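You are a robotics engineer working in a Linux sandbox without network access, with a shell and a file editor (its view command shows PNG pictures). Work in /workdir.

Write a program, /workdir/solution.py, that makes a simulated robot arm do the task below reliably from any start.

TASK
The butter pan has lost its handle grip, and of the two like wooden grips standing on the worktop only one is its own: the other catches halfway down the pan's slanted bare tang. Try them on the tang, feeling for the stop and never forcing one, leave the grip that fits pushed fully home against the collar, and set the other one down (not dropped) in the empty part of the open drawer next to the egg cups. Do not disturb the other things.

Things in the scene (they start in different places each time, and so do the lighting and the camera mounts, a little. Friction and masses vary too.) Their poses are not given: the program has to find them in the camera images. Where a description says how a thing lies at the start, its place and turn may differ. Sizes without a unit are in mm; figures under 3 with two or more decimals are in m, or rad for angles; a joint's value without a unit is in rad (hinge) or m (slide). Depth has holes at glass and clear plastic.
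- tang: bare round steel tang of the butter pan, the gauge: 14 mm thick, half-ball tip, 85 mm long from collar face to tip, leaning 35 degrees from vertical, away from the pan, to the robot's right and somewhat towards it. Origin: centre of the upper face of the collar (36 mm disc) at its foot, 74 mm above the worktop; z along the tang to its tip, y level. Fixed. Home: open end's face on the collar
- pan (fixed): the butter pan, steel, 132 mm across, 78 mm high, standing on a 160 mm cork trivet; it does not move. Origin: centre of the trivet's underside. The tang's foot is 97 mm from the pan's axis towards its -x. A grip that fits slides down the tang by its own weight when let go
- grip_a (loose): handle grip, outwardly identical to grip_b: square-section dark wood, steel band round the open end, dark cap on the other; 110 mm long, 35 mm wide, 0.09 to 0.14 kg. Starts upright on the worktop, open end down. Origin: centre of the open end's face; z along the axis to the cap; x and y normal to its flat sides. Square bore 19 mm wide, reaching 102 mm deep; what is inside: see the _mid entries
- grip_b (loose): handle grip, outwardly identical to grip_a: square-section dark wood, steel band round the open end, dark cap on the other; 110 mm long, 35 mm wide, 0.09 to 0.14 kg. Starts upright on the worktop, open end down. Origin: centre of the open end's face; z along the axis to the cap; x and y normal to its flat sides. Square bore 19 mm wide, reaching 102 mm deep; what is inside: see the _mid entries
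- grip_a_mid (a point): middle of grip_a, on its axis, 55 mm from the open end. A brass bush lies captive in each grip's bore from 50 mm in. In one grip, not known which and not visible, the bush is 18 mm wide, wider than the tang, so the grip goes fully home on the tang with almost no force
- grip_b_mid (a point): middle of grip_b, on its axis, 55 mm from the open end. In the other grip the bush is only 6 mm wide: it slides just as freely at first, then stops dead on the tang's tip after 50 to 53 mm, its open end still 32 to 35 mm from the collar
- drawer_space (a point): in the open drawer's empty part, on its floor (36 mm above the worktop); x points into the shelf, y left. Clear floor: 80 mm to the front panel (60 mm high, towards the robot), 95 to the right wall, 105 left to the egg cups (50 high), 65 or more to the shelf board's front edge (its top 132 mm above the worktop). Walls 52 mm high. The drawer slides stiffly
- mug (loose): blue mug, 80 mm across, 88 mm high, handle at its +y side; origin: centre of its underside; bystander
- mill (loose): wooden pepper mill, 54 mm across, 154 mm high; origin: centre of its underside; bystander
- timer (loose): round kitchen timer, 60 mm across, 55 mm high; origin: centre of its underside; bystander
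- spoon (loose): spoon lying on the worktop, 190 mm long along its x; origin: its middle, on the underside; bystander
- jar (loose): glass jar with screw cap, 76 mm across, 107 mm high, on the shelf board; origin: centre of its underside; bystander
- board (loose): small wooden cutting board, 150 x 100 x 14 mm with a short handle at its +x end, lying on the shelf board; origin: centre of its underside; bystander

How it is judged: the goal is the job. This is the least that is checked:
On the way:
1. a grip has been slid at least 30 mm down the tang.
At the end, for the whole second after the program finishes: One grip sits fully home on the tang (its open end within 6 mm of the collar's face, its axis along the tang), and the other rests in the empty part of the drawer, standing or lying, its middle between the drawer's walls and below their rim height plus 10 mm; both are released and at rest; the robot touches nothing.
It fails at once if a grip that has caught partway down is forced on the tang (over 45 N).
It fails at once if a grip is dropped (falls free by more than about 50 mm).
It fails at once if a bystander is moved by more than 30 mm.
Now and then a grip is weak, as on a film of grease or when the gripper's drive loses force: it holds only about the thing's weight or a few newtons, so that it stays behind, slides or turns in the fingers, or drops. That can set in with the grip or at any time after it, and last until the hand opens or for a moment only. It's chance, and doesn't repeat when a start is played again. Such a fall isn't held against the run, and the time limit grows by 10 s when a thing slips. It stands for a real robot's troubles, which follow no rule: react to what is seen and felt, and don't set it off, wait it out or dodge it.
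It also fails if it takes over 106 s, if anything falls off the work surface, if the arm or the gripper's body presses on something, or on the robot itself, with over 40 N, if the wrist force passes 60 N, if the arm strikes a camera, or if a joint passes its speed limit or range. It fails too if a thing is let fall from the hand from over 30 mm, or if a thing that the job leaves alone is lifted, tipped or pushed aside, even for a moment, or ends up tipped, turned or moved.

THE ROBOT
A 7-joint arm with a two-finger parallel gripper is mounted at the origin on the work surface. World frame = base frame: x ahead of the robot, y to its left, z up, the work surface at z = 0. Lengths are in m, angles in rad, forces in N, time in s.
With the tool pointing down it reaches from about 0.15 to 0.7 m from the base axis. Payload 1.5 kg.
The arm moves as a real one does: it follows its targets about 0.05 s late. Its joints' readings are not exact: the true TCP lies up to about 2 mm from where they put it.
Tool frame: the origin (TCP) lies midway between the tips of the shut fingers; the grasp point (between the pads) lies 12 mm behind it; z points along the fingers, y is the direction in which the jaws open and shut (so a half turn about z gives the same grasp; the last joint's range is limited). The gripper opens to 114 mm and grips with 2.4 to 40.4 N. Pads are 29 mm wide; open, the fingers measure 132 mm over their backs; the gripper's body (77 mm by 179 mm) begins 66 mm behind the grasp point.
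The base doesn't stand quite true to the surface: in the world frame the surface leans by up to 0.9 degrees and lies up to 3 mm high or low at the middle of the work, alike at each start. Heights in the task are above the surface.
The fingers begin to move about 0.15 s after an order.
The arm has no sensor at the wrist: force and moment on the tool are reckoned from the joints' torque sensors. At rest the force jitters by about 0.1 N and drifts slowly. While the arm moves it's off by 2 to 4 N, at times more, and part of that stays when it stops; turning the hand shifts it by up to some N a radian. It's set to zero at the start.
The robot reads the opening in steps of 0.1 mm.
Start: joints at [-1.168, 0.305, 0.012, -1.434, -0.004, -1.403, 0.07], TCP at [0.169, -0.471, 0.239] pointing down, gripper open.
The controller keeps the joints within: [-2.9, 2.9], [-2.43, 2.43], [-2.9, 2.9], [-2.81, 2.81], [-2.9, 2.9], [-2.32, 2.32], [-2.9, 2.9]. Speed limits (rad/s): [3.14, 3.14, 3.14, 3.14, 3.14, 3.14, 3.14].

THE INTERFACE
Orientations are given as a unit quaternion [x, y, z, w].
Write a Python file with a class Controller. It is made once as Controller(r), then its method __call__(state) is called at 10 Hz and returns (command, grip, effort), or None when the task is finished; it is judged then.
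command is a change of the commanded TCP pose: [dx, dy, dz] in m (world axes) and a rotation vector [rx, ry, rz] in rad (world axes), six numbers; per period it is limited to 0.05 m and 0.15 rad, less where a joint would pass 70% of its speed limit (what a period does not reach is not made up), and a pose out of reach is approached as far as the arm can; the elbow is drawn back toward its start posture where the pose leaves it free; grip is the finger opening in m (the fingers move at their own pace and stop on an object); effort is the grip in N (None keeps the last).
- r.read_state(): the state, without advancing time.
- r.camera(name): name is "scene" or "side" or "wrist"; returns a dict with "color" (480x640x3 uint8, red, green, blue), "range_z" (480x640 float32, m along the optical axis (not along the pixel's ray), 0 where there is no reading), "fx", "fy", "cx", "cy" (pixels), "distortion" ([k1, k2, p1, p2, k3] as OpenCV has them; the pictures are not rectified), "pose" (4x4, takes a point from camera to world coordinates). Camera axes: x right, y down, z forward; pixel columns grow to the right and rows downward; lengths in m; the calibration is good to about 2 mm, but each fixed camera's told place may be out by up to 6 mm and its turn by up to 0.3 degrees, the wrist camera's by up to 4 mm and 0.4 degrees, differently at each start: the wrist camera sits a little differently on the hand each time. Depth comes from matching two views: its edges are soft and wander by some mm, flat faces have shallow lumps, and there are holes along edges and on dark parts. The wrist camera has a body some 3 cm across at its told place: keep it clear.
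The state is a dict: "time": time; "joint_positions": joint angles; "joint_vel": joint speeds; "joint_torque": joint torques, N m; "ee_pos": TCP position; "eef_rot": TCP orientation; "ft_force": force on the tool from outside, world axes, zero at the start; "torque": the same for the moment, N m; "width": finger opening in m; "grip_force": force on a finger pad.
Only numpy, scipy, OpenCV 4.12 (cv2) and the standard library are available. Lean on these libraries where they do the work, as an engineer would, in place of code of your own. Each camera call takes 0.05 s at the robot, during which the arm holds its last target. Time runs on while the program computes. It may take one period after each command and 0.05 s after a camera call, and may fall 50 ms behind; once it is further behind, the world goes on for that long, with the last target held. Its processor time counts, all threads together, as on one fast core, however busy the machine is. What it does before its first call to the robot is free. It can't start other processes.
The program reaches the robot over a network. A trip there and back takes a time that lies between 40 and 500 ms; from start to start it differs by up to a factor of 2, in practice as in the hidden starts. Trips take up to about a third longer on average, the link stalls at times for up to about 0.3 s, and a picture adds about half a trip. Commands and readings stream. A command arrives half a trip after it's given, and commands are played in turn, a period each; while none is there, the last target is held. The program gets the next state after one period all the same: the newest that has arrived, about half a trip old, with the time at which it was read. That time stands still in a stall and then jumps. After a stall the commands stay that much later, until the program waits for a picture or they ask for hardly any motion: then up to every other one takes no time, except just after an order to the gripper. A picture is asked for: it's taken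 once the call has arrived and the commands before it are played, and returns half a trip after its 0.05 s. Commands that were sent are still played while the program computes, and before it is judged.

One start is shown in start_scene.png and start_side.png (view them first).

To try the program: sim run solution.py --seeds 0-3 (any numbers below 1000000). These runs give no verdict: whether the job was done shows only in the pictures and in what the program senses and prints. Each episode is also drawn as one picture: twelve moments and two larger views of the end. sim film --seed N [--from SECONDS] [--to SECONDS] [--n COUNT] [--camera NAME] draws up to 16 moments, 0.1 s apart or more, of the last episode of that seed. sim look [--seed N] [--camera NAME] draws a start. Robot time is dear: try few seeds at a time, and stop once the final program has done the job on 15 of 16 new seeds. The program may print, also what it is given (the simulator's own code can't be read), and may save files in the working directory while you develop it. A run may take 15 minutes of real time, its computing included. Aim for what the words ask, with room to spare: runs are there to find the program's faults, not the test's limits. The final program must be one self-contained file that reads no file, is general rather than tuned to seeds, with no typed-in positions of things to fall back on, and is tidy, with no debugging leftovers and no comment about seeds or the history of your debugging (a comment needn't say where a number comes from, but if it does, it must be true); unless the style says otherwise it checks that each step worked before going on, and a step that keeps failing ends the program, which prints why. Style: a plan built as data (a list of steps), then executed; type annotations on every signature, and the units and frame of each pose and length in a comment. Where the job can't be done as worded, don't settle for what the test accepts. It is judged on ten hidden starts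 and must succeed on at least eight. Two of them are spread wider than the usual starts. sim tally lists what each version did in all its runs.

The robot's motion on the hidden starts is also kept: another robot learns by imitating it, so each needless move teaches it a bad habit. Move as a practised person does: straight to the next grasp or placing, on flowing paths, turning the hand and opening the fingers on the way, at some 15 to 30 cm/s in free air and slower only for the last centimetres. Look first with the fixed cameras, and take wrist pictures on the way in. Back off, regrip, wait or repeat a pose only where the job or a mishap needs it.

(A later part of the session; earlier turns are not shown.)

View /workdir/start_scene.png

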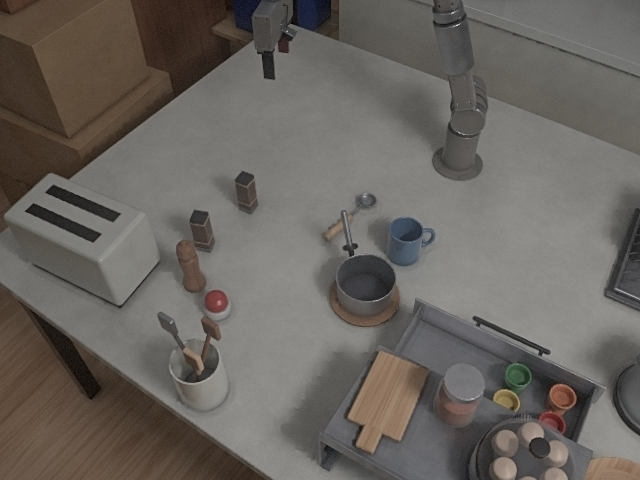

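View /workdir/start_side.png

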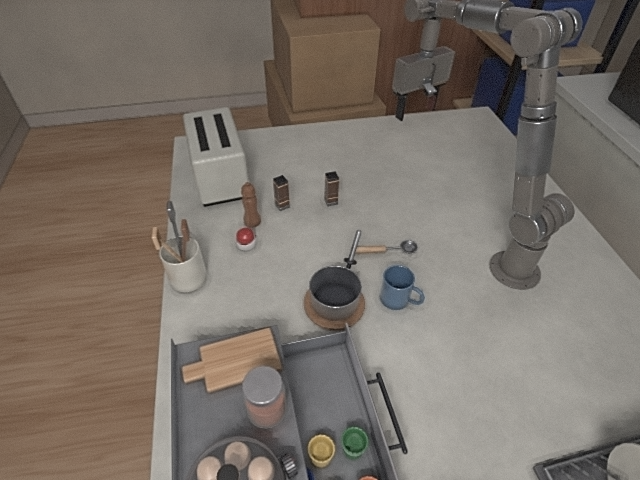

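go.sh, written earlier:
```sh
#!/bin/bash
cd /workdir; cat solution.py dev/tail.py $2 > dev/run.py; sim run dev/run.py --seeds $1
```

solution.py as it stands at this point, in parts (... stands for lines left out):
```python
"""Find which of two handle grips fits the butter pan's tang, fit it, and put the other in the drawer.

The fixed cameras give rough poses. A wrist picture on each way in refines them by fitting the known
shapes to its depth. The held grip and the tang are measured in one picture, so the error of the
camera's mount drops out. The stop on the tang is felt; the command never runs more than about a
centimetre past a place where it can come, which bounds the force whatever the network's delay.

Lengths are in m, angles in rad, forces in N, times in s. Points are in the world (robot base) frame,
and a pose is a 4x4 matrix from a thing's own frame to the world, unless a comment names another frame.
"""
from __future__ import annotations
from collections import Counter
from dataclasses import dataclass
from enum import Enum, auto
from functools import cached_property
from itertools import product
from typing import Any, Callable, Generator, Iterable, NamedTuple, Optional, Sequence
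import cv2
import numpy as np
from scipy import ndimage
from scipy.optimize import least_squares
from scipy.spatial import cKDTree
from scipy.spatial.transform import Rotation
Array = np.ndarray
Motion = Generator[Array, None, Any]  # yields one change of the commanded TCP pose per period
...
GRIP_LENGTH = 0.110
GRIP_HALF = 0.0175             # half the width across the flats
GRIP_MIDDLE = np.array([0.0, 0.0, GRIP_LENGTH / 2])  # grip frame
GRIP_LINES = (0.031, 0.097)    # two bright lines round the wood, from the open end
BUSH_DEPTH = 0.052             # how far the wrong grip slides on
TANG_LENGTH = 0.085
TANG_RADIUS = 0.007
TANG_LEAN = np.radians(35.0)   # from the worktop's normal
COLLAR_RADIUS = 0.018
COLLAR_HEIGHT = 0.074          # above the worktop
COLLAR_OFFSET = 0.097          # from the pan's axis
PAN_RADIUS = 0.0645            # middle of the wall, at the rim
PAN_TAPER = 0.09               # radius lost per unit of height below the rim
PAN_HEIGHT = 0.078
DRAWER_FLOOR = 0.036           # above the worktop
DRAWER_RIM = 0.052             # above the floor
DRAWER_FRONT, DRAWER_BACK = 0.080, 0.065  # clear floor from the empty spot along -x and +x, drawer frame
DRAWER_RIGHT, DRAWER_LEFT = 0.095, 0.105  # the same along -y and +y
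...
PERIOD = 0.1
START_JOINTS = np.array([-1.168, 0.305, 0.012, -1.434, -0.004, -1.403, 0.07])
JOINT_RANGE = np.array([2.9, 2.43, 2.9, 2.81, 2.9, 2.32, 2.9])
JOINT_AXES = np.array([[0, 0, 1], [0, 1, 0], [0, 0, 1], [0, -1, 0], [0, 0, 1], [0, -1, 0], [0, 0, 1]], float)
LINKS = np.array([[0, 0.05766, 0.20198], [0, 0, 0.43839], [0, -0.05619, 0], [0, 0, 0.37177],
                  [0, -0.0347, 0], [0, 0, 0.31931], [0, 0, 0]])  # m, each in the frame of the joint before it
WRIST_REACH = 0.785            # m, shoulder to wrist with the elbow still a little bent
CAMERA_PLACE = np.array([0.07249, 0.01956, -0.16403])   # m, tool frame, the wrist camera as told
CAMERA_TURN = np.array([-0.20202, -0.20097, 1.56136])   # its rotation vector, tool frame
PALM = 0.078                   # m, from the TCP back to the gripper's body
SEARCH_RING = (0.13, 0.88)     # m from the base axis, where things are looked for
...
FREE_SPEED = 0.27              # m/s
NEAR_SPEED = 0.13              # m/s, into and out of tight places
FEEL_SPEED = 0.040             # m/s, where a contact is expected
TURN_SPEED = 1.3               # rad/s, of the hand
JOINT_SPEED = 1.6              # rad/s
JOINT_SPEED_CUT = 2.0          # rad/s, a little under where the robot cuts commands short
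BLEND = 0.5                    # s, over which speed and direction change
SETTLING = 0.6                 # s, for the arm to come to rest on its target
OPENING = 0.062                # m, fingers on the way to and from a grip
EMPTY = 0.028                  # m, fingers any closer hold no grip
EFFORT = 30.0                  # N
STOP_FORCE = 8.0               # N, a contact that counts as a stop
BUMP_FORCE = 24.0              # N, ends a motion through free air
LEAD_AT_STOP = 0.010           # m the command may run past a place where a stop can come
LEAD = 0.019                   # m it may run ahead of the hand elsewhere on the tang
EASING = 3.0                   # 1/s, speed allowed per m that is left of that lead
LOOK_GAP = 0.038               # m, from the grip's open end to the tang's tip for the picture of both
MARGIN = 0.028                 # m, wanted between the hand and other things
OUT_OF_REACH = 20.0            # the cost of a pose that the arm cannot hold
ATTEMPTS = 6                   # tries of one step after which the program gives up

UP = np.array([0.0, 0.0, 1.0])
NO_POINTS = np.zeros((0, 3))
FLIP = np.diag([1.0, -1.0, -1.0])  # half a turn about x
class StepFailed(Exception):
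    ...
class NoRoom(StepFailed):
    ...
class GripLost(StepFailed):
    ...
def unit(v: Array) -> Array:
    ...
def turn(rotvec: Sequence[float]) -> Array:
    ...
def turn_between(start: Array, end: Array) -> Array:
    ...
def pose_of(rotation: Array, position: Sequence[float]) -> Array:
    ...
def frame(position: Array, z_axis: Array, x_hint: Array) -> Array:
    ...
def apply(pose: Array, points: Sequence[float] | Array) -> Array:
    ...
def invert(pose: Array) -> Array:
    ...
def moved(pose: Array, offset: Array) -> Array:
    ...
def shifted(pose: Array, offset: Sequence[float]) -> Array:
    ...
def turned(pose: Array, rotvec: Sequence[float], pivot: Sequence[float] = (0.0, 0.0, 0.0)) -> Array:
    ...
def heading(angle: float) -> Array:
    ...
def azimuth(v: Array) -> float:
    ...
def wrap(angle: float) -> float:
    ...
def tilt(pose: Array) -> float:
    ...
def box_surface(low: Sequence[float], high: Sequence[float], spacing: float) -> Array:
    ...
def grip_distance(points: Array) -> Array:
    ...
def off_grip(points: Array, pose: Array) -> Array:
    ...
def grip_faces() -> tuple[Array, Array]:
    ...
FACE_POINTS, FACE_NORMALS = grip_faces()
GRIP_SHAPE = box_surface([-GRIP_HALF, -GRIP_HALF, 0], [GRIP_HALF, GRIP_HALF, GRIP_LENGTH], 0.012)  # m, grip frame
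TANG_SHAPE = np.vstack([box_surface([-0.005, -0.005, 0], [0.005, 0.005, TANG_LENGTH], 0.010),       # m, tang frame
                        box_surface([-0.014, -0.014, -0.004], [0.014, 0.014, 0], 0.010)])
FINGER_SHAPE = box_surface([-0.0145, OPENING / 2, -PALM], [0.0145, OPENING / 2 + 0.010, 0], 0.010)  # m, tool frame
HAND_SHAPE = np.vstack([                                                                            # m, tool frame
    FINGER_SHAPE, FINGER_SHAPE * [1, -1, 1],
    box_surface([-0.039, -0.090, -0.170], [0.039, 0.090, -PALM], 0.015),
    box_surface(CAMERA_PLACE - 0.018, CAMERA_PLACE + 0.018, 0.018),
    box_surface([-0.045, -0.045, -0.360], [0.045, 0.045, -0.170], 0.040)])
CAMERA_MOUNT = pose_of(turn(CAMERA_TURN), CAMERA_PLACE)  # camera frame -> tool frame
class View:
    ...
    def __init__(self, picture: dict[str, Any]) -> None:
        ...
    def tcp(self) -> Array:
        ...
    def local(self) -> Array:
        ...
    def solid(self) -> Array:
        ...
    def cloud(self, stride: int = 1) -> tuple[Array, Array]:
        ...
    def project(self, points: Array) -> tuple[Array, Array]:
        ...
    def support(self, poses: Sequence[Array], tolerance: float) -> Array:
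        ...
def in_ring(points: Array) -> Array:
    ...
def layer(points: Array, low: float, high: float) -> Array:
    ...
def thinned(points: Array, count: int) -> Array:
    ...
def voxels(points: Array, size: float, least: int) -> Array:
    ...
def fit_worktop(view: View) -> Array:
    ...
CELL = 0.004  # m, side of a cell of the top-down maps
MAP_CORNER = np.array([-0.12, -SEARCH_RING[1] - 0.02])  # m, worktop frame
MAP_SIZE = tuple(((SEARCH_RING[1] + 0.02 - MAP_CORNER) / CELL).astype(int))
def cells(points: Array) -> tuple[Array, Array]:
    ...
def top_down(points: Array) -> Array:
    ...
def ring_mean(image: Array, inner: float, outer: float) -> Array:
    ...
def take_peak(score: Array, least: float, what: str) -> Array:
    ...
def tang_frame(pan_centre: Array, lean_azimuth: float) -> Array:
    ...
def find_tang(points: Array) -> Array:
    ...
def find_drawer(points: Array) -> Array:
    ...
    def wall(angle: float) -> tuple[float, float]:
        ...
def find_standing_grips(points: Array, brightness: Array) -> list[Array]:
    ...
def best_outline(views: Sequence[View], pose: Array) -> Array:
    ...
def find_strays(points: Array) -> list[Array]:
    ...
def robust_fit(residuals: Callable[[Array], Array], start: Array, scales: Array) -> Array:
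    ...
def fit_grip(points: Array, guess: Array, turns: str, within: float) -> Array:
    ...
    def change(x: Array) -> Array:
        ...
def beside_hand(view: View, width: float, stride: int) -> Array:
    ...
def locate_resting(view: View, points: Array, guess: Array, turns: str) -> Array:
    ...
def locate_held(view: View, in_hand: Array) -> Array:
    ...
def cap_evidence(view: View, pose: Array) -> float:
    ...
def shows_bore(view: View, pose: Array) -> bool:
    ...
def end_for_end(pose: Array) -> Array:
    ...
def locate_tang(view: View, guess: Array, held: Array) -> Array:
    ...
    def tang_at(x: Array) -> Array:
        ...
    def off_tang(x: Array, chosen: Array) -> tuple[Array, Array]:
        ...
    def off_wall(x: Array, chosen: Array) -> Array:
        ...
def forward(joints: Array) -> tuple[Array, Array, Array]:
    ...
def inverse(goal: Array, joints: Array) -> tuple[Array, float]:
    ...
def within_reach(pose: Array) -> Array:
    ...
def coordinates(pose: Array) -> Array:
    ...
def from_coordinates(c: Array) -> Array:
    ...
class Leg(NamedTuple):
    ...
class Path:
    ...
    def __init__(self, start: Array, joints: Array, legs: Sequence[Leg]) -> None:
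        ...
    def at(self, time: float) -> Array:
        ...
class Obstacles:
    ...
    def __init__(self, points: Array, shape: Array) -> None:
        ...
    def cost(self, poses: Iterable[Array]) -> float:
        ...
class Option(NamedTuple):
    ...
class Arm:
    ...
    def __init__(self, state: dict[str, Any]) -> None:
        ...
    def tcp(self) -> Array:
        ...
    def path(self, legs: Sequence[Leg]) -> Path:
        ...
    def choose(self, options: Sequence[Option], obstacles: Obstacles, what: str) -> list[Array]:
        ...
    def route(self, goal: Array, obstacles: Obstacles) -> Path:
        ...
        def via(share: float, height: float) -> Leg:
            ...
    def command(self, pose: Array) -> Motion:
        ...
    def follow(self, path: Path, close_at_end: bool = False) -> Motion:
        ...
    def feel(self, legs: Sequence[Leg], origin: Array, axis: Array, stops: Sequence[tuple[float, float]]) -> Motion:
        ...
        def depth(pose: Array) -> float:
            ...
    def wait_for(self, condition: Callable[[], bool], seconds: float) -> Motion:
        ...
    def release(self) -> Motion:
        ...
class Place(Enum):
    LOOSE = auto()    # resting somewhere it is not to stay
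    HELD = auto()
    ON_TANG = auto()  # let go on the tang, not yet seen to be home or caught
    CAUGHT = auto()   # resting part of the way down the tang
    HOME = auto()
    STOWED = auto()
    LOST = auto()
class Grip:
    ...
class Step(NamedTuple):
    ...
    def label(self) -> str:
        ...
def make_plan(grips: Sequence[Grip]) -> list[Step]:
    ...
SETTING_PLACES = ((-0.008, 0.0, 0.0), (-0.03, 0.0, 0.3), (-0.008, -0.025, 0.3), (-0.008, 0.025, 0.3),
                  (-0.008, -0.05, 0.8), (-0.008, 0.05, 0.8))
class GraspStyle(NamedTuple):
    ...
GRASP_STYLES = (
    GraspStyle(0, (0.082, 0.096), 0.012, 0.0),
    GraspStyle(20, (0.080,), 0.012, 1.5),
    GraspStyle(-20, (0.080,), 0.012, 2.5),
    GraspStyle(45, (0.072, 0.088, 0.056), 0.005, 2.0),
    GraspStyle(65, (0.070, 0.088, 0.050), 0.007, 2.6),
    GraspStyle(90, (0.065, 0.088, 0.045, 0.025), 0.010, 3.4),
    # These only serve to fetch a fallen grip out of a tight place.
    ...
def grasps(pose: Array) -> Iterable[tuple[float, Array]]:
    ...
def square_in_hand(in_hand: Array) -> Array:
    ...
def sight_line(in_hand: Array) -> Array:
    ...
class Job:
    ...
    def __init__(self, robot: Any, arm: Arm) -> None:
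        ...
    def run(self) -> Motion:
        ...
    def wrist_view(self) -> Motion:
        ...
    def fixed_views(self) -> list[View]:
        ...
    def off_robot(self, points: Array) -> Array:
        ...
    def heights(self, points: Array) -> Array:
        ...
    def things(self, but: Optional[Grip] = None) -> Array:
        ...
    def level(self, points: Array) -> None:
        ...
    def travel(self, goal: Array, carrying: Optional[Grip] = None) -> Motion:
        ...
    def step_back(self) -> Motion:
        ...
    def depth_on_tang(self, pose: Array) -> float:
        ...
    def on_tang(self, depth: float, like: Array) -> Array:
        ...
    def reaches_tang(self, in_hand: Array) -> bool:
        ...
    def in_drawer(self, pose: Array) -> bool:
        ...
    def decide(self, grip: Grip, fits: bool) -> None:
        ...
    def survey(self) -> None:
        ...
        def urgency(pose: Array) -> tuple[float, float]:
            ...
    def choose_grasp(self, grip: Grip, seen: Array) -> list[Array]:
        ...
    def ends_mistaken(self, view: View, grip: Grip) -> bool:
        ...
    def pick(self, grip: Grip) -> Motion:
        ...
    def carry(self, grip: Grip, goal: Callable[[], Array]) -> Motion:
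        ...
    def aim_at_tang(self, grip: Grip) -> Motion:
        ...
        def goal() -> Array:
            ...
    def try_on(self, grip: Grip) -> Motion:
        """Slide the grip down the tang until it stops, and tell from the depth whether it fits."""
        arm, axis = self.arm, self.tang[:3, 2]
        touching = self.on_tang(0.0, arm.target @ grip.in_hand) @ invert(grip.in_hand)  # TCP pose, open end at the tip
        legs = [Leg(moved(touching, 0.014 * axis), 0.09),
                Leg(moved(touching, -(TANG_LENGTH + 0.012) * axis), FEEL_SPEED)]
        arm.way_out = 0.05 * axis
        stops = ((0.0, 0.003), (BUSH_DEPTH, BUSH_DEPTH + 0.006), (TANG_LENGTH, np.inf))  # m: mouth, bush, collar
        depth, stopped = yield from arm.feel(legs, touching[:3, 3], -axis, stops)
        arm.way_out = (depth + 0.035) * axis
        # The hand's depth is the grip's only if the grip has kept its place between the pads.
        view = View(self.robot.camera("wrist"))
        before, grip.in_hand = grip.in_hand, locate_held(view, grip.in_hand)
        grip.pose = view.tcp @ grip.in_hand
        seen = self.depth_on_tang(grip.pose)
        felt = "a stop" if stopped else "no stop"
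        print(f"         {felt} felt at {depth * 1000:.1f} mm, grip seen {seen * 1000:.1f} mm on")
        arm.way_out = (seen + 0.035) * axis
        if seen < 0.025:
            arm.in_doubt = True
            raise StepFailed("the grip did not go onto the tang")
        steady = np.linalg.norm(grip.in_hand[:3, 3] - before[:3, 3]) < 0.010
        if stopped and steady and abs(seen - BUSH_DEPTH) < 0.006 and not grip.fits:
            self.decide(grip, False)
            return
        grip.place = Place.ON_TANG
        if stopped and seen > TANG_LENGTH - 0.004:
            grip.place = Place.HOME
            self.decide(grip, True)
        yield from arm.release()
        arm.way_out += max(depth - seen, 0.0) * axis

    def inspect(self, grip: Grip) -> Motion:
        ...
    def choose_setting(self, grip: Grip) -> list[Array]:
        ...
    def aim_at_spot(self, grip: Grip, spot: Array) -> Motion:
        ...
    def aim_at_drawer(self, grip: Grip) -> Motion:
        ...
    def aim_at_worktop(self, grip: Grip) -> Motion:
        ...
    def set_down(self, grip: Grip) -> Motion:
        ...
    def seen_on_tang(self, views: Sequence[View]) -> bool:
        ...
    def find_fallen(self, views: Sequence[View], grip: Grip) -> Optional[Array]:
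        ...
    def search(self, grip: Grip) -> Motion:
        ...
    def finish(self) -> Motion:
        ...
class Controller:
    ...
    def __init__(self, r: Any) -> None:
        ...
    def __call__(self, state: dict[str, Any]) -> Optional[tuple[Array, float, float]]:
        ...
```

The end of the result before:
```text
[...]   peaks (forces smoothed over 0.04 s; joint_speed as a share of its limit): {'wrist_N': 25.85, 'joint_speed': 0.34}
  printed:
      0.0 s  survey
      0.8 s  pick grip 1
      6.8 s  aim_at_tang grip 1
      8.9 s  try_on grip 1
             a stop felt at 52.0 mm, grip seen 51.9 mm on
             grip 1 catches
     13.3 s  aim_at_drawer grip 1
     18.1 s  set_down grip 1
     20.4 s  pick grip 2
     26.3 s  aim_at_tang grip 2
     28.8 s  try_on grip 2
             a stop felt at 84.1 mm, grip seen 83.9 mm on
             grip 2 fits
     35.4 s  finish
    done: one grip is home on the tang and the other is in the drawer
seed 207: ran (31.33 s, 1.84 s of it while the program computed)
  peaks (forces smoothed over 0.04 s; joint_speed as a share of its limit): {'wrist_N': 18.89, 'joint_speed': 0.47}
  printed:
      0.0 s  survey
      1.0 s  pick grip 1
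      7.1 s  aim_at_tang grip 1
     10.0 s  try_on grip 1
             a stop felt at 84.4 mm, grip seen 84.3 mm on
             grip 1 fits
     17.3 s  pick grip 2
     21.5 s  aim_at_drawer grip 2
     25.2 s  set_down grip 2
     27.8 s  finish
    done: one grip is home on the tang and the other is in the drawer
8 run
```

```bash
cd /workdir; dev/go.sh 204 > dev/o.txt; head -2 dev/o.txt; f=$(grep -o '/workdir/data/r_.*pkl' dev/o.txt); python3 - $f <<'E'
import sys,pickle,numpy as np
log,_=pickle.load(open(sys.argv[1],'rb'))
for st,cmd,g,k in log:
    F=np.linalg.norm(st['ft_force'])
    if F>9: print(round(st['time'],1),round(F,1),k[1:3],np.round(cmd[:3,:3].T@(st['ee_pos']-cmd[:3,3])*1e3,1),np.round(cmd[:3,:3].T@st['ft_force'],1),np.round(cmd[:3,3],3))
E
```

View /workdir/pics/film_45_204.png

```bash
ls /workdir/pics | grep _204
```

```text
seed 204: ran (31.19 s, 1.4 s of it while the program computed)
  peaks (forces smoothed over 0.04 s; joint_speed as a share of its limit): {'wrist_N': 33.58, 'joint_speed': 0.41}
14.6 13.8 ['try_on', 'feel'] [ 1.5  3.  -4.7] [  0.4  -0.4 -13.8] [ 0.411 -0.053  0.125]
14.8 24.8 ['try_on', 'feel'] [1.7 3.1 0.1] [ -2.7  -1.7 -24.6] [ 0.409 -0.055  0.128]
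14.8 27.9 ['try_on', 'release'] [1.7 3.1 0.1] [ -3.5  -2.3 -27.6] [ 0.409 -0.055  0.128]
26.7 11.0 ['set_down', 'feel'] [-0.3  0.2 -9.2] [ -1.3   1.1 -10.9] [0.556 0.258 0.097]
26.8 13.4 ['set_down', 'feel'] [ 0.   0.2 -4.6] [ -2.2   2.  -13.1] [0.556 0.258 0.101]
26.9 16.6 ['set_down', 'feel'] [0.2 0.1 0. ] [ -2.5   2.2 -16.3] [0.556 0.258 0.106]
27.0 18.7 ['set_down', 'release'] [0.4 0.1 0.1] [ -2.6   2.1 -18.3] [0.556 0.258 0.106]
27.1 19.5 ['set_down', 'release'] [0.5 0.  0.1] [ -3.4   1.8 -19.1] [0.556 0.258 0.106]
27.2 19.8 ['set_down', 'release'] [0.5 0.  0.1] [ -3.1   1.9 -19.5] [0.556 0.258 0.106]
27.4 9.1 ['set_down', 'release'] [ 0.4  0.1 -0.1] [ 0.3  1.  -9.1] [0.556 0.258 0.106]
```

```text
The path /workdir/pics/film_45_204.png does not exist. Please provide a valid path.
```

```text
film_52_204.png
film_53_204.png
```

```bash
cd /workdir; sed -i 's/^LEAD_AT_STOP = 0.010 /LEAD_AT_STOP = 0.008 /; s/^LEAD = 0.019 /LEAD = 0.018 /; s/BUSH_DEPTH + 0.006), (TANG/BUSH_DEPTH + 0.005), (TANG/' solution.py; sed -i 's/never runs more than about a$/never runs as much as a/' solution.py; head -12 solution.py; sim run solution.py --seeds 300-307 > dev/f1.txt; sim run solution.py --seeds 308-315 > dev/f2.txt; cat dev/f1.txt dev/f2.txt | grep -E "^seed.*ran|peaks|stop|fail|moved|done|giving|found|rests|rror" | sed 's/(forces.*limit)//' | cut -c1-110; grep drawn dev/f?.txt | head -20
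```

```text
"""Find which of two handle grips fits the butter pan's tang, fit it, and put the other in the drawer.

The fixed cameras give rough poses. A wrist picture on each way in refines them by fitting the known
shapes to its depth. The held grip and the tang are measured in one picture, so the error of the
camera's mount drops out. The stop on the tang is felt; the command never runs as much as a
centimetre past a place where it can come, which bounds the force whatever the network's delay.

Lengths are in m, angles in rad, forces in N, times in s. Points are in the world (robot base) frame,
and a pose is a 4x4 matrix from a thing's own frame to the world, unless a comment names another frame.
"""
from __future__ import annotations

seed 300: ran (29.17 s, 1.68 s of it while the program computed)
  peaks : {'wrist_N': 14.72, 'joint_speed': 0.34}
             a stop felt at 83.7 mm, grip seen 83.7 mm on
    done: one grip is home on the tang and the other is in the drawer
seed 301: ran (31.06 s, 2.26 s of it while the program computed)
  peaks : {'wrist_N': 14.86, 'joint_speed': 0.4}
             a stop felt at 84.7 mm, grip seen 84.6 mm on
    done: one grip is home on the tang and the other is in the drawer
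seed 302: ran (44.94 s, 3.32 s of it while the program computed)
  peaks : {'wrist_N': 15.47, 'joint_speed': 0.36}
             failed: the grip slipped out of the fingers
             found with its middle at [ 0.531 -0.179  0.051] m
             a stop felt at 53.9 mm, grip seen 53.9 mm on
             a stop felt at 85.5 mm, grip seen 85.5 mm on
    done: one grip is home on the tang and the other is in the drawer
seed 303: ran (38.73 s, 2.96 s of it while the program computed)
  peaks : {'wrist_N': 16.13, 'joint_speed': 0.28}
             a stop felt at 52.3 mm, grip seen 52.3 mm on
             a stop felt at 84.8 mm, grip seen 84.7 mm on
    done: one grip is home on the tang and the other is in the drawer
seed 304: ran (40.61 s, 2.3 s of it while the program computed)
  peaks : {'wrist_N': 18.17, 'joint_speed': 0.5}
             a stop felt at 52.6 mm, grip seen 52.5 mm on
             a stop felt at 85.0 mm, grip seen 85.0 mm on
    done: one grip is home on the tang and the other is in the drawer
seed 305: ran (29.35 s, 1.65 s of it while the program computed)
  peaks : {'wrist_N': 13.52, 'joint_speed': 0.48}
             a stop felt at 85.4 mm, grip seen 85.4 mm on
    done: one grip is home on the tang and the other is in the drawer
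seed 306: ran (28.25 s, 1.08 s of it while the program computed)
  peaks : {'wrist_N': 15.44, 'joint_speed': 0.36}
             a stop felt at 84.5 mm, grip seen 84.5 mm on
    done: one grip is home on the tang and the other is in the drawer
seed 307: ran (29.07 s, 1.65 s of it while the program computed)
  peaks : {'wrist_N': 15.74, 'joint_speed': 0.36}
             a stop felt at 83.8 mm, grip seen 83.7 mm on
    done: one grip is home on the tang and the other is in the drawer
seed 308: ran (27.55 s, 1.91 s of it while the program computed)
  peaks : {'wrist_N': 14.15, 'joint_speed': 0.42}
             a stop felt at 87.0 mm, grip seen 84.9 mm on
    done: one grip is home on the tang and the other is in the drawer
seed 309: ran (34.84 s, 2.6 s of it while the program computed)
  peaks : {'wrist_N': 14.2, 'joint_speed': 0.36}
             a stop felt at 52.5 mm, grip seen 52.4 mm on
             a stop felt at 84.4 mm, grip seen 84.3 mm on
    done: one grip is home on the tang and the other is in the drawer
seed 310: ran (31.02 s, 1.98 s of it while the program computed)
  peaks : {'wrist_N': 15.24, 'joint_speed': 0.44}
             a stop felt at 84.5 mm, grip seen 84.4 mm on
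    done: one grip is home on the tang and the other is in the drawer
seed 311: ran (27.52 s, 2.07 s of it while the program computed)
  peaks : {'wrist_N': 14.09, 'joint_speed': 0.31}
             a stop felt at 85.8 mm, grip seen 85.6 mm on
    done: one grip is home on the tang and the other is in the drawer
seed 312: ran (29.7 s, 1.83 s of it while the program computed)
  peaks : {'wrist_N': 13.34, 'joint_speed': 0.46}
             the grip's open end has moved 13 mm in the hand
             a stop felt at 84.7 mm, grip seen 84.6 mm on
    done: one grip is home on the tang and the other is in the drawer
seed 313: ran (38.36 s, 2.26 s of it while the program computed)
  peaks : {'wrist_N': 14.29, 'joint_speed': 0.41}
             a stop felt at 49.6 mm, grip seen 52.0 mm on
             a stop felt at 84.1 mm, grip seen 84.0 mm on
    done: one grip is home on the tang and the other is in the drawer
seed 314: ran (41.59 s, 2.27 s of it while the program computed)
  peaks : {'wrist_N': 15.74, 'joint_speed': 0.44}
             a stop felt at 52.3 mm, grip seen 52.0 mm on
             a stop felt at 84.3 mm, grip seen 84.1 mm on
    done: one grip is home on the tang and the other is in the drawer
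seed 315: ran (39.46 s, 1.97 s of it while the program computed)
  peaks : {'wrist_N': 18.33, 'joint_speed': 0.42}
             a stop felt at 52.9 mm, grip seen 52.8 mm on
             a stop felt at 84.5 mm, grip seen 84.4 mm on
    done: one grip is home on the tang and the other is in the drawer
dev/f1.txt:seed 300 drawn, picture: /workdir/pics/film_61_300.png
dev/f1.txt:seed 301 drawn, picture: /workdir/pics/film_61_301.png
dev/f1.txt:seed 302 drawn, picture: /workdir/pics/film_61_302.png
dev/f1.txt:seed 303 drawn, picture: /workdir/pics/film_61_303.png
dev/f1.txt:seed 304 drawn, picture: /workdir/pics/film_61_304.png
dev/f1.txt:seed 305 drawn, picture: /workdir/pics/film_61_305.png
dev/f1.txt:seed 306 drawn, picture: /workdir/pics/film_61_306.png
dev/f1.txt:seed 307 drawn, picture: /workdir/pics/film_61_307.png
dev/f2.txt:seed 308 drawn, picture: /workdir/pics/film_69_308.png
dev/f2.txt:seed 309 drawn, picture: /workdir/pics/film_69_309.png
dev/f2.txt:seed 310 drawn, picture: /workdir/pics/film_69_310.png
dev/f2.txt:seed 311 drawn, picture: /workdir/pics/film_69_311.png
dev/f2.txt:seed 312 drawn, picture: /workdir/pics/film_69_312.png
dev/f2.txt:seed 313 drawn, picture: /workdir/pics/film_69_313.png
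dev/f2.txt:seed 314 drawn, picture: /workdir/pics/film_69_314.png
dev/f2.txt:seed 315 drawn, picture: /workdir/pics/film_69_315.png
```

```bash
cd /workdir; python3 - <<'E'
import cv2,glob,numpy as np
fs=sorted(glob.glob('pics/film_6[19]_3*.png')); I=[cv2.imread(f) for f in fs]
side=[cv2.resize(i[790:1125,690:1110],None,fx=1.15,fy=1.15) for i in I]
cv2.imwrite('pics/ends.png',np.vstack([np.hstack(side[k:k+4]) for k in range(0,16,4)]))
d=[cv2.resize(np.clip(cv2.absdiff(cv2.GaussianBlur(i[:225,:300],(3,3),0),cv2.GaussianBlur(i[450:675,900:1200],(3,3),0)).astype(int)*4+i[:225,:300]//4,0,255).astype(np.uint8),None,fx=1.6,fy=1.6) for i in I]
cv2.imwrite('pics/diff.png',np.vstack([np.hstack(d[k:k+4]) for k in range(0,16,4)]))
E
sim tally solution.py | tail -8; python3 - <<'E'
import ast
t=ast.parse(open('/workdir/solution.py').read())
for n in ast.walk(t):
    if isinstance(n,ast.FunctionDef) and (n.returns is None or any(a.annotation is None and a.arg!='self' for a in n.args.args)): print('unannotated',n.name)
names=[n.id for n in ast.walk(t) if isinstance(n,ast.Name) and isinstance(n.ctx,ast.Load)]
for n in t.body:
    for x in ([a.asname or a.name for a in n.names] if isinstance(n,(ast.Import,ast.ImportFrom)) else [n.name] if isinstance(n,(ast.FunctionDef,ast.ClassDef)) else [m.id for g in getattr(n,'targets',[]) for m in ast.walk(g) if isinstance(m,ast.Name)]):
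        if x not in names: print('unused',x)
E
grep -niE "seed|debug|open\(|pickle" solution.py
```

View /workdir/pics/ends.png

View /workdir/pics/diff.png

```text
version 14, dev/run.py: 1 runs, on seeds 9; peak wrist force 24 N, highest fall 2 mm, largest shift of a thing to be left alone 511 mm
version 15, solution.py: 8 runs, on seeds 100-107; peak wrist force 29 N, highest fall 2 mm, largest shift of a thing to be left alone 770 mm
version 16, dev/run.py: 1 runs, on seeds 107; peak wrist force 25 N, highest fall 2 mm, largest shift of a thing to be left alone 659 mm
version 17, dev/run.py: 1 runs, on seeds 107; peak wrist force 16 N, highest fall 2 mm, largest shift of a thing to be left alone 663 mm
version 18, dev/run_2_aim_at_drawer_12_drop.py: 1 runs, on seeds 2; peak wrist force 20 N, highest fall 54 mm, largest shift of a thing to be left alone 487 mm
version 19, solution.py: 8 runs, on seeds 200-207; peak wrist force 34 N, highest fall 2 mm, largest shift of a thing to be left alone 707 mm
version 20, dev/run.py: 1 runs, on seeds 204; peak wrist force 34 N, highest fall 1 mm, largest shift of a thing to be left alone 706 mm
version 21, solution.py as it stands: 16 runs, on seeds 300-315; peak wrist force 18 N, highest fall 2 mm, largest shift of a thing to be left alone 741 mm
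unused annotations
unused Controller
```

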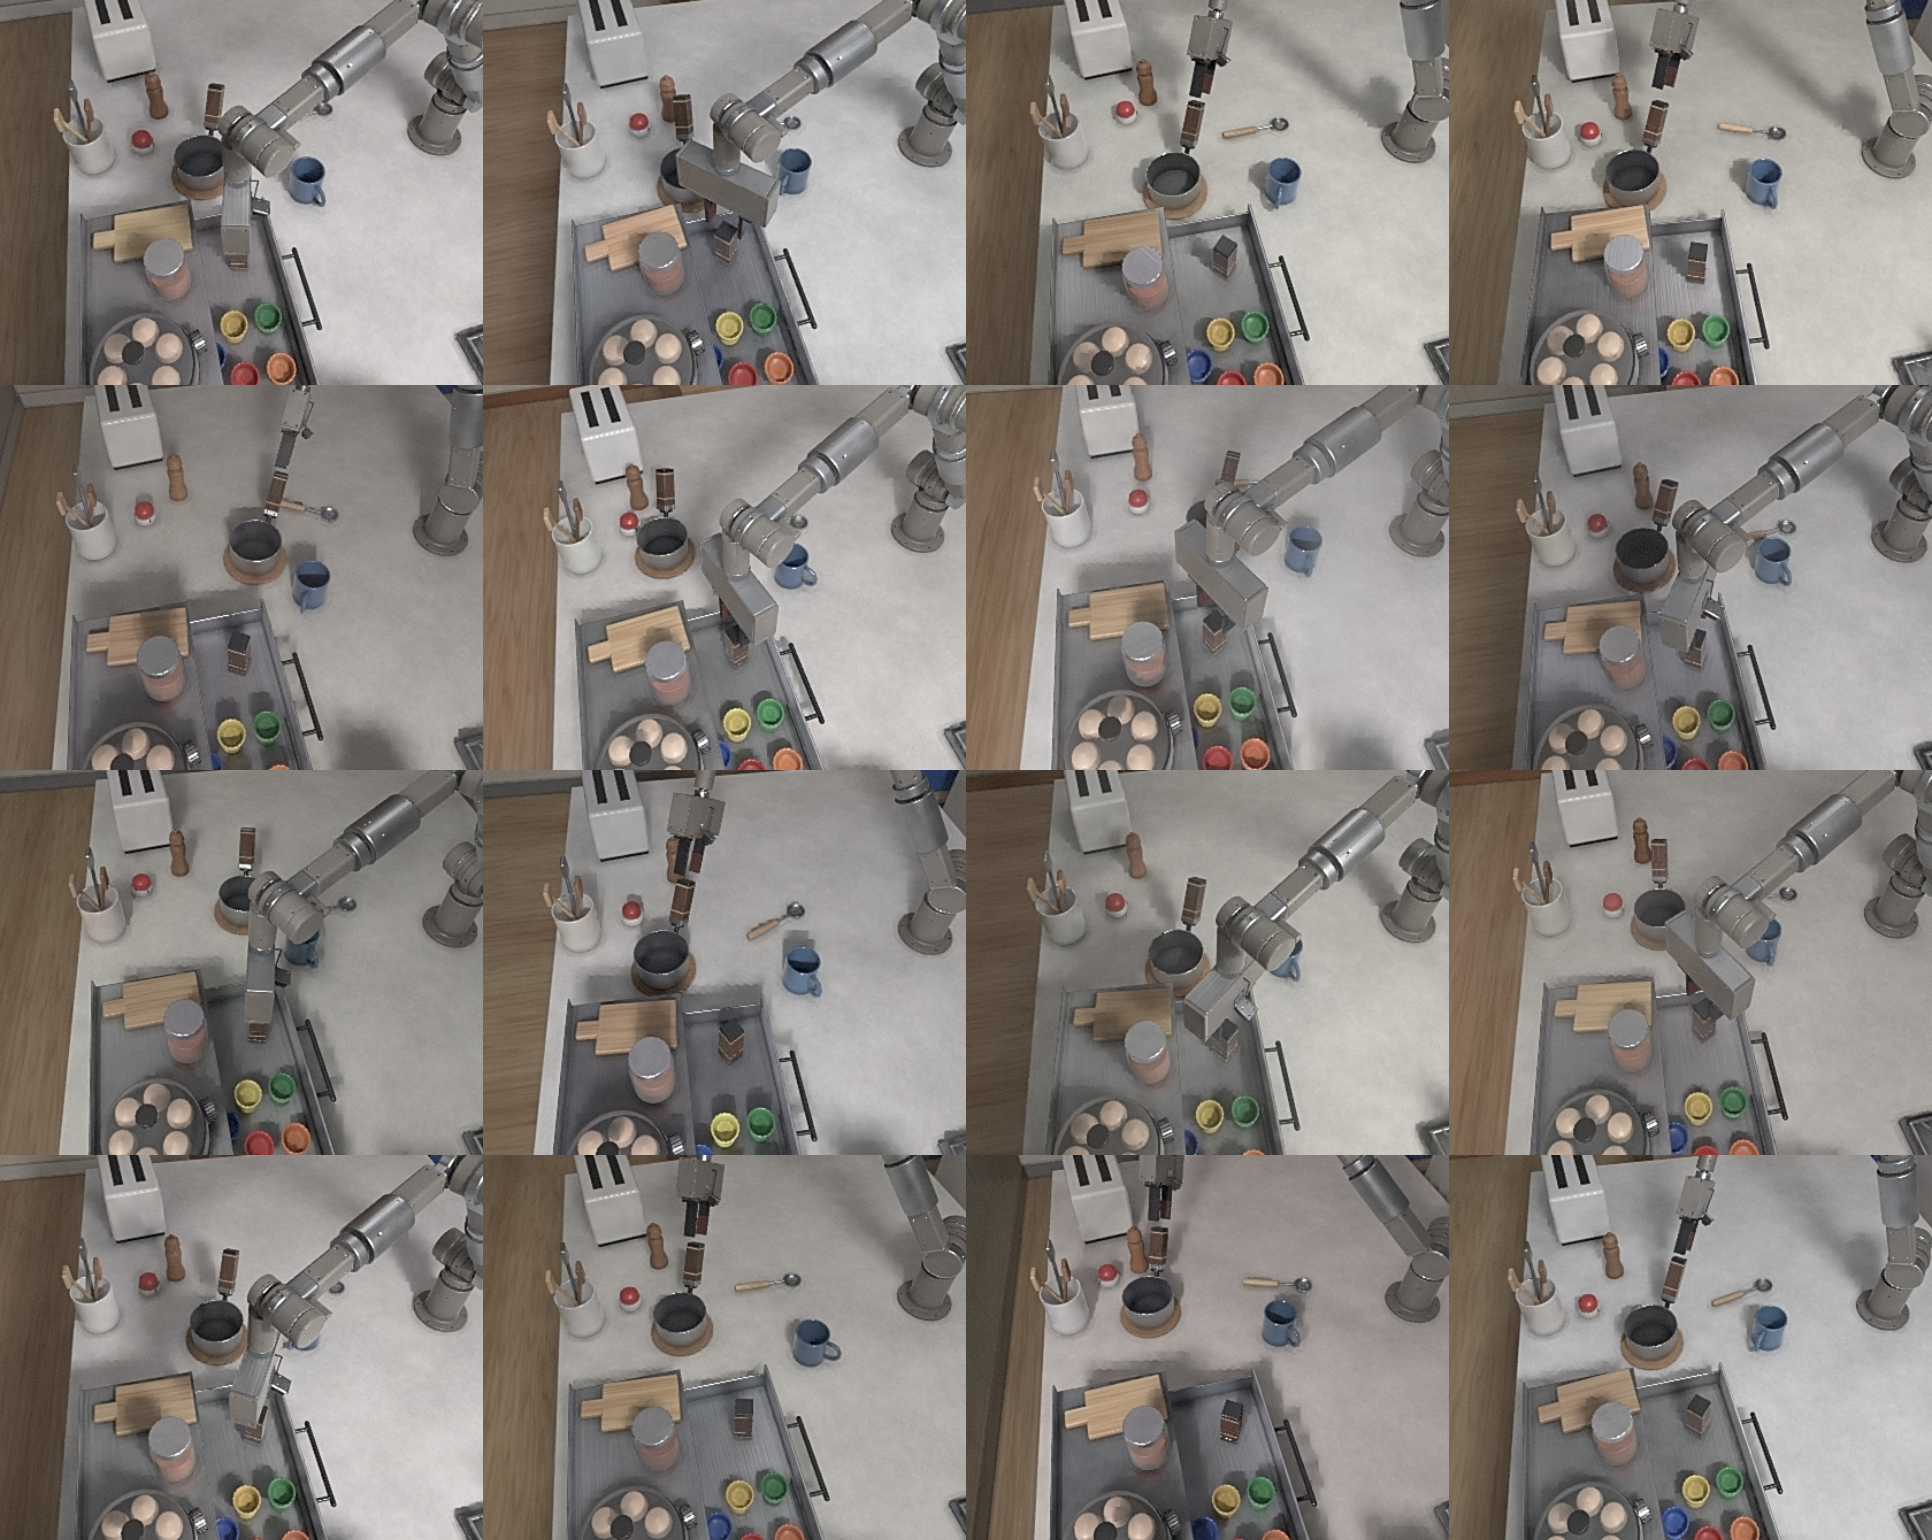

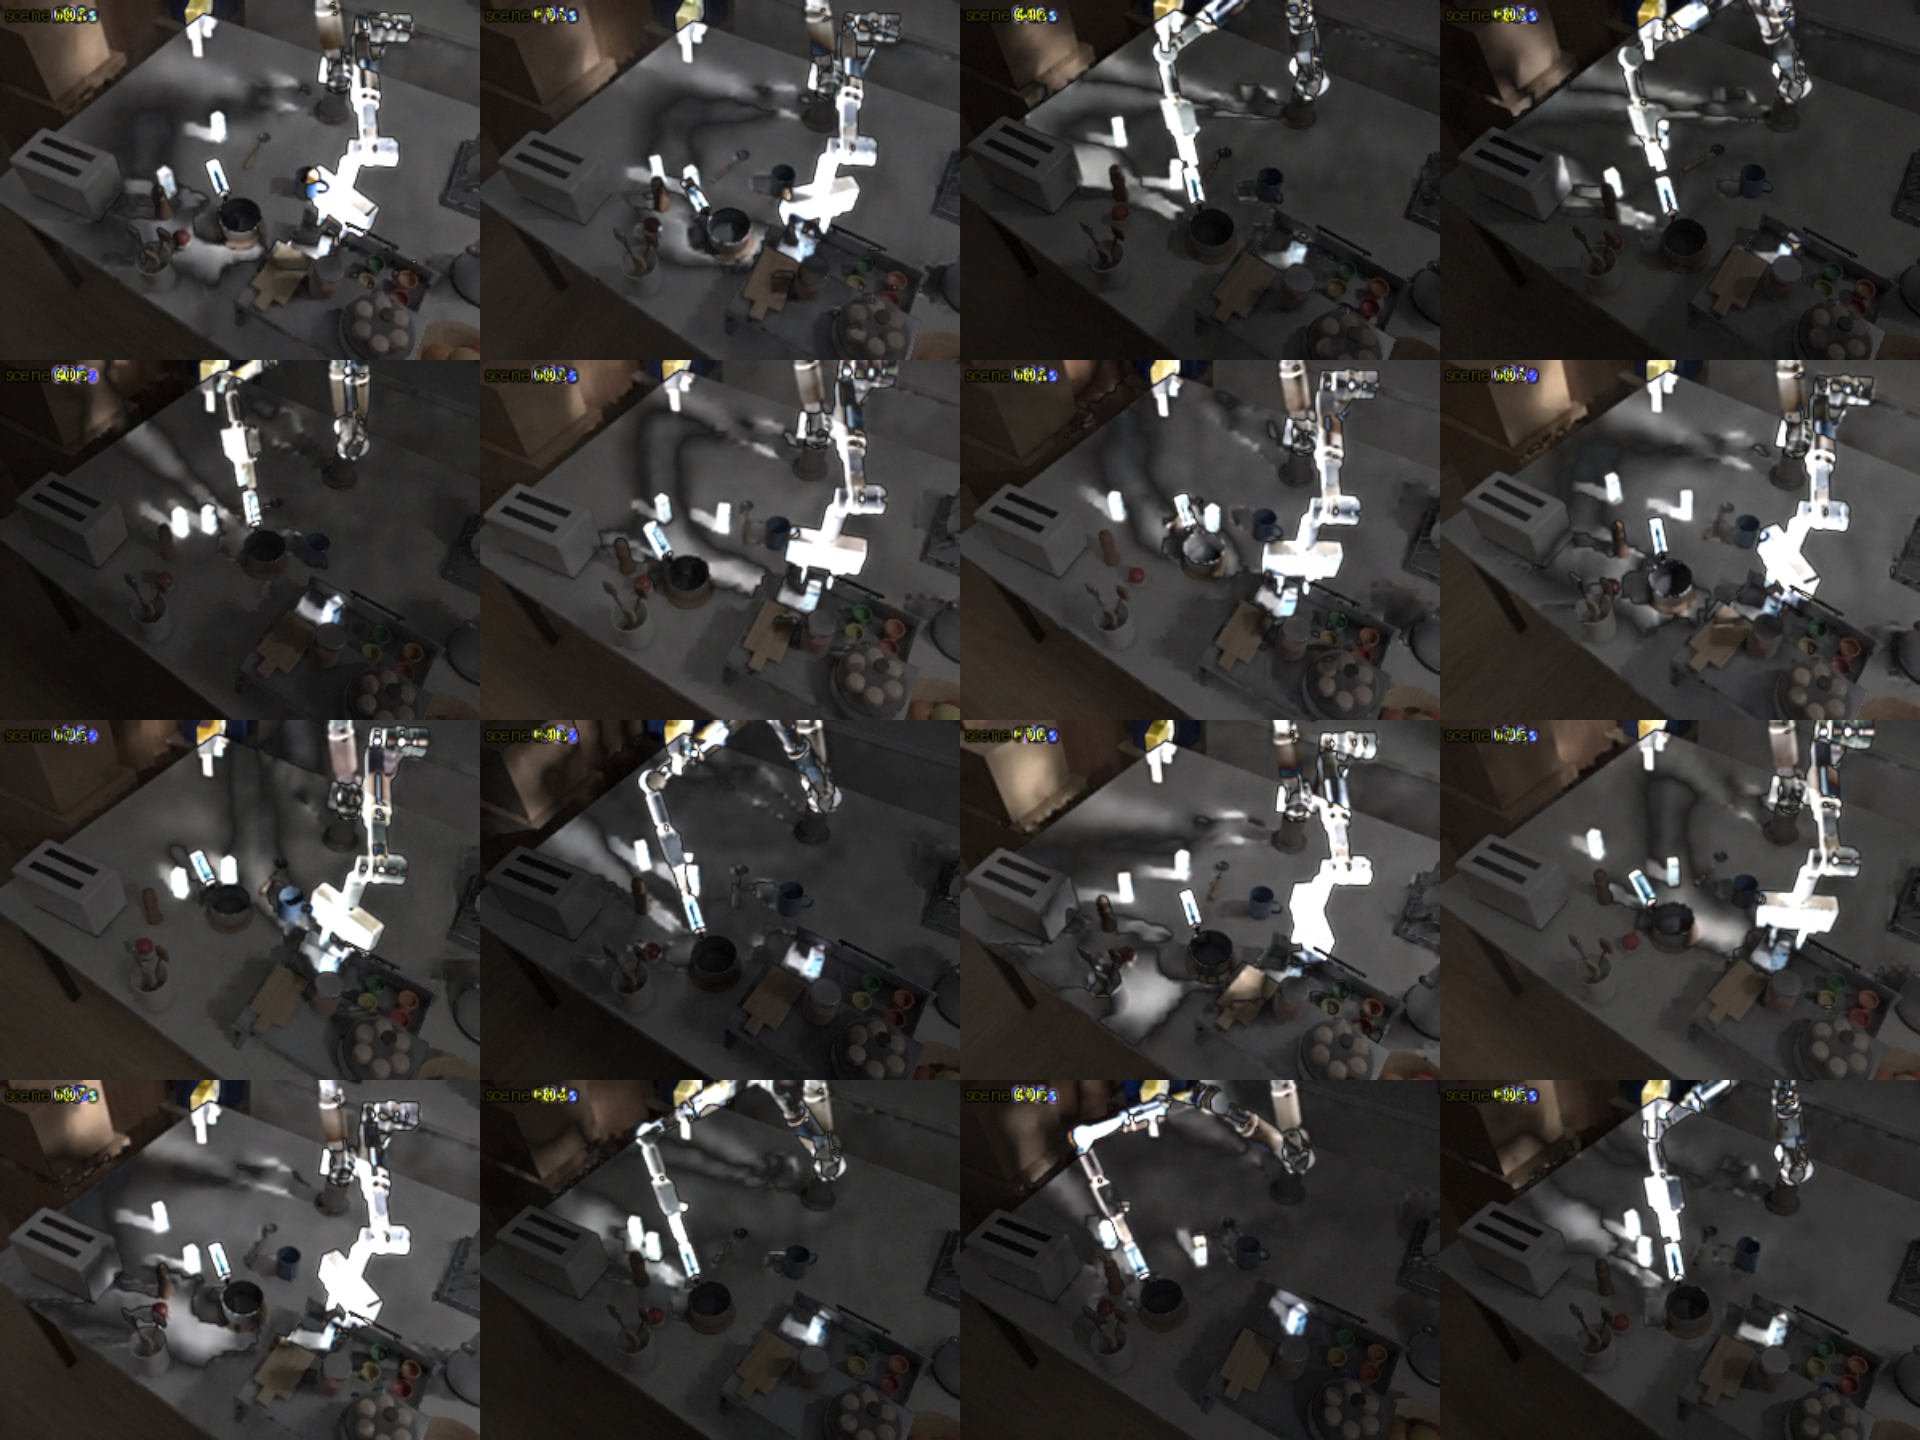

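```bash
cd /workdir; sim tally | cut -c1-200 | head -16; python3 - <<'E'
import pickle,glob,numpy as np
from solution import *
for f in ['data/e0.pkl','data/e1.pkl']+sorted(glob.glob('data/r_*.pkl')):
    log,_=pickle.load(open(f,'rb')); runs=[]; cur=None
    for l in log:
        st=l[0]
        if st['grip_force']>5:
            p=apply(pose_of(Rotation.from_quat(st['eef_rot']).as_matrix(),st['ee_pos']),[0,0,0.07])
            if cur is None: cur=[]; runs.append(cur)
            cur.append(p)
        else: cur=None
    print(f,'carried (mm):',[round(1000*np.linalg.norm(np.array(r)-r[0],axis=1).max()) for r in runs])
E
```

```text
versions 1-9: 28 runs
version 10, dev/run_1_try_on_2_weak.py: 1 runs, on seeds 1; peak wrist force 21 N, highest fall 2 mm, largest shift of a thing to be left alone 497 mm
version 11, dev/run_3_try_on_22_drop.py: 1 runs, on seeds 3; peak wrist force 59 N, highest fall 17 mm, largest shift of a thing to be left alone 498 mm
version 12, dev/run_4_aim_at_drawer_22_drop.py: 1 runs, on seeds 4; peak wrist force 14 N, highest fall 45 mm, largest shift of a thing to be left alone 608 mm
version 13, dev/run_3_try_on_22_drop.py: 1 runs, on seeds 3; peak wrist force 31 N, highest fall 10 mm, largest shift of a thing to be left alone 499 mm
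version 14, dev/run.py: 1 runs, on seeds 9; peak wrist force 24 N, highest fall 2 mm, largest shift of a thing to be left alone 511 mm
version 15, solution.py: 8 runs, on seeds 100-107; peak wrist force 29 N, highest fall 2 mm, largest shift of a thing to be left alone 770 mm
version 16, dev/run.py: 1 runs, on seeds 107; peak wrist force 25 N, highest fall 2 mm, largest shift of a thing to be left alone 659 mm
version 17, dev/run.py: 1 runs, on seeds 107; peak wrist force 16 N, highest fall 2 mm, largest shift of a thing to be left alone 663 mm
version 18, dev/run_2_aim_at_drawer_12_drop.py: 1 runs, on seeds 2; peak wrist force 20 N, highest fall 54 mm, largest shift of a thing to be left alone 487 mm
version 19, solution.py: 8 runs, on seeds 200-207; peak wrist force 34 N, highest fall 2 mm, largest shift of a thing to be left alone 707 mm
version 20, dev/run.py: 1 runs, on seeds 204; peak wrist force 34 N, highest fall 1 mm, largest shift of a thing to be left alone 706 mm
version 21, solution.py as it stands: 16 runs, on seeds 300-315; peak wrist force 18 N, highest fall 2 mm, largest shift of a thing to be left alone 741 mm
data/e0.pkl carried (mm): [455]
data/e1.pkl carried (mm): [523]
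data/r_535367777.pkl carried (mm): [659, 347]
data/r_614534364.pkl carried (mm): [225, 275, 404]
data/r_900943459.pkl carried (mm): [213, 713]
```

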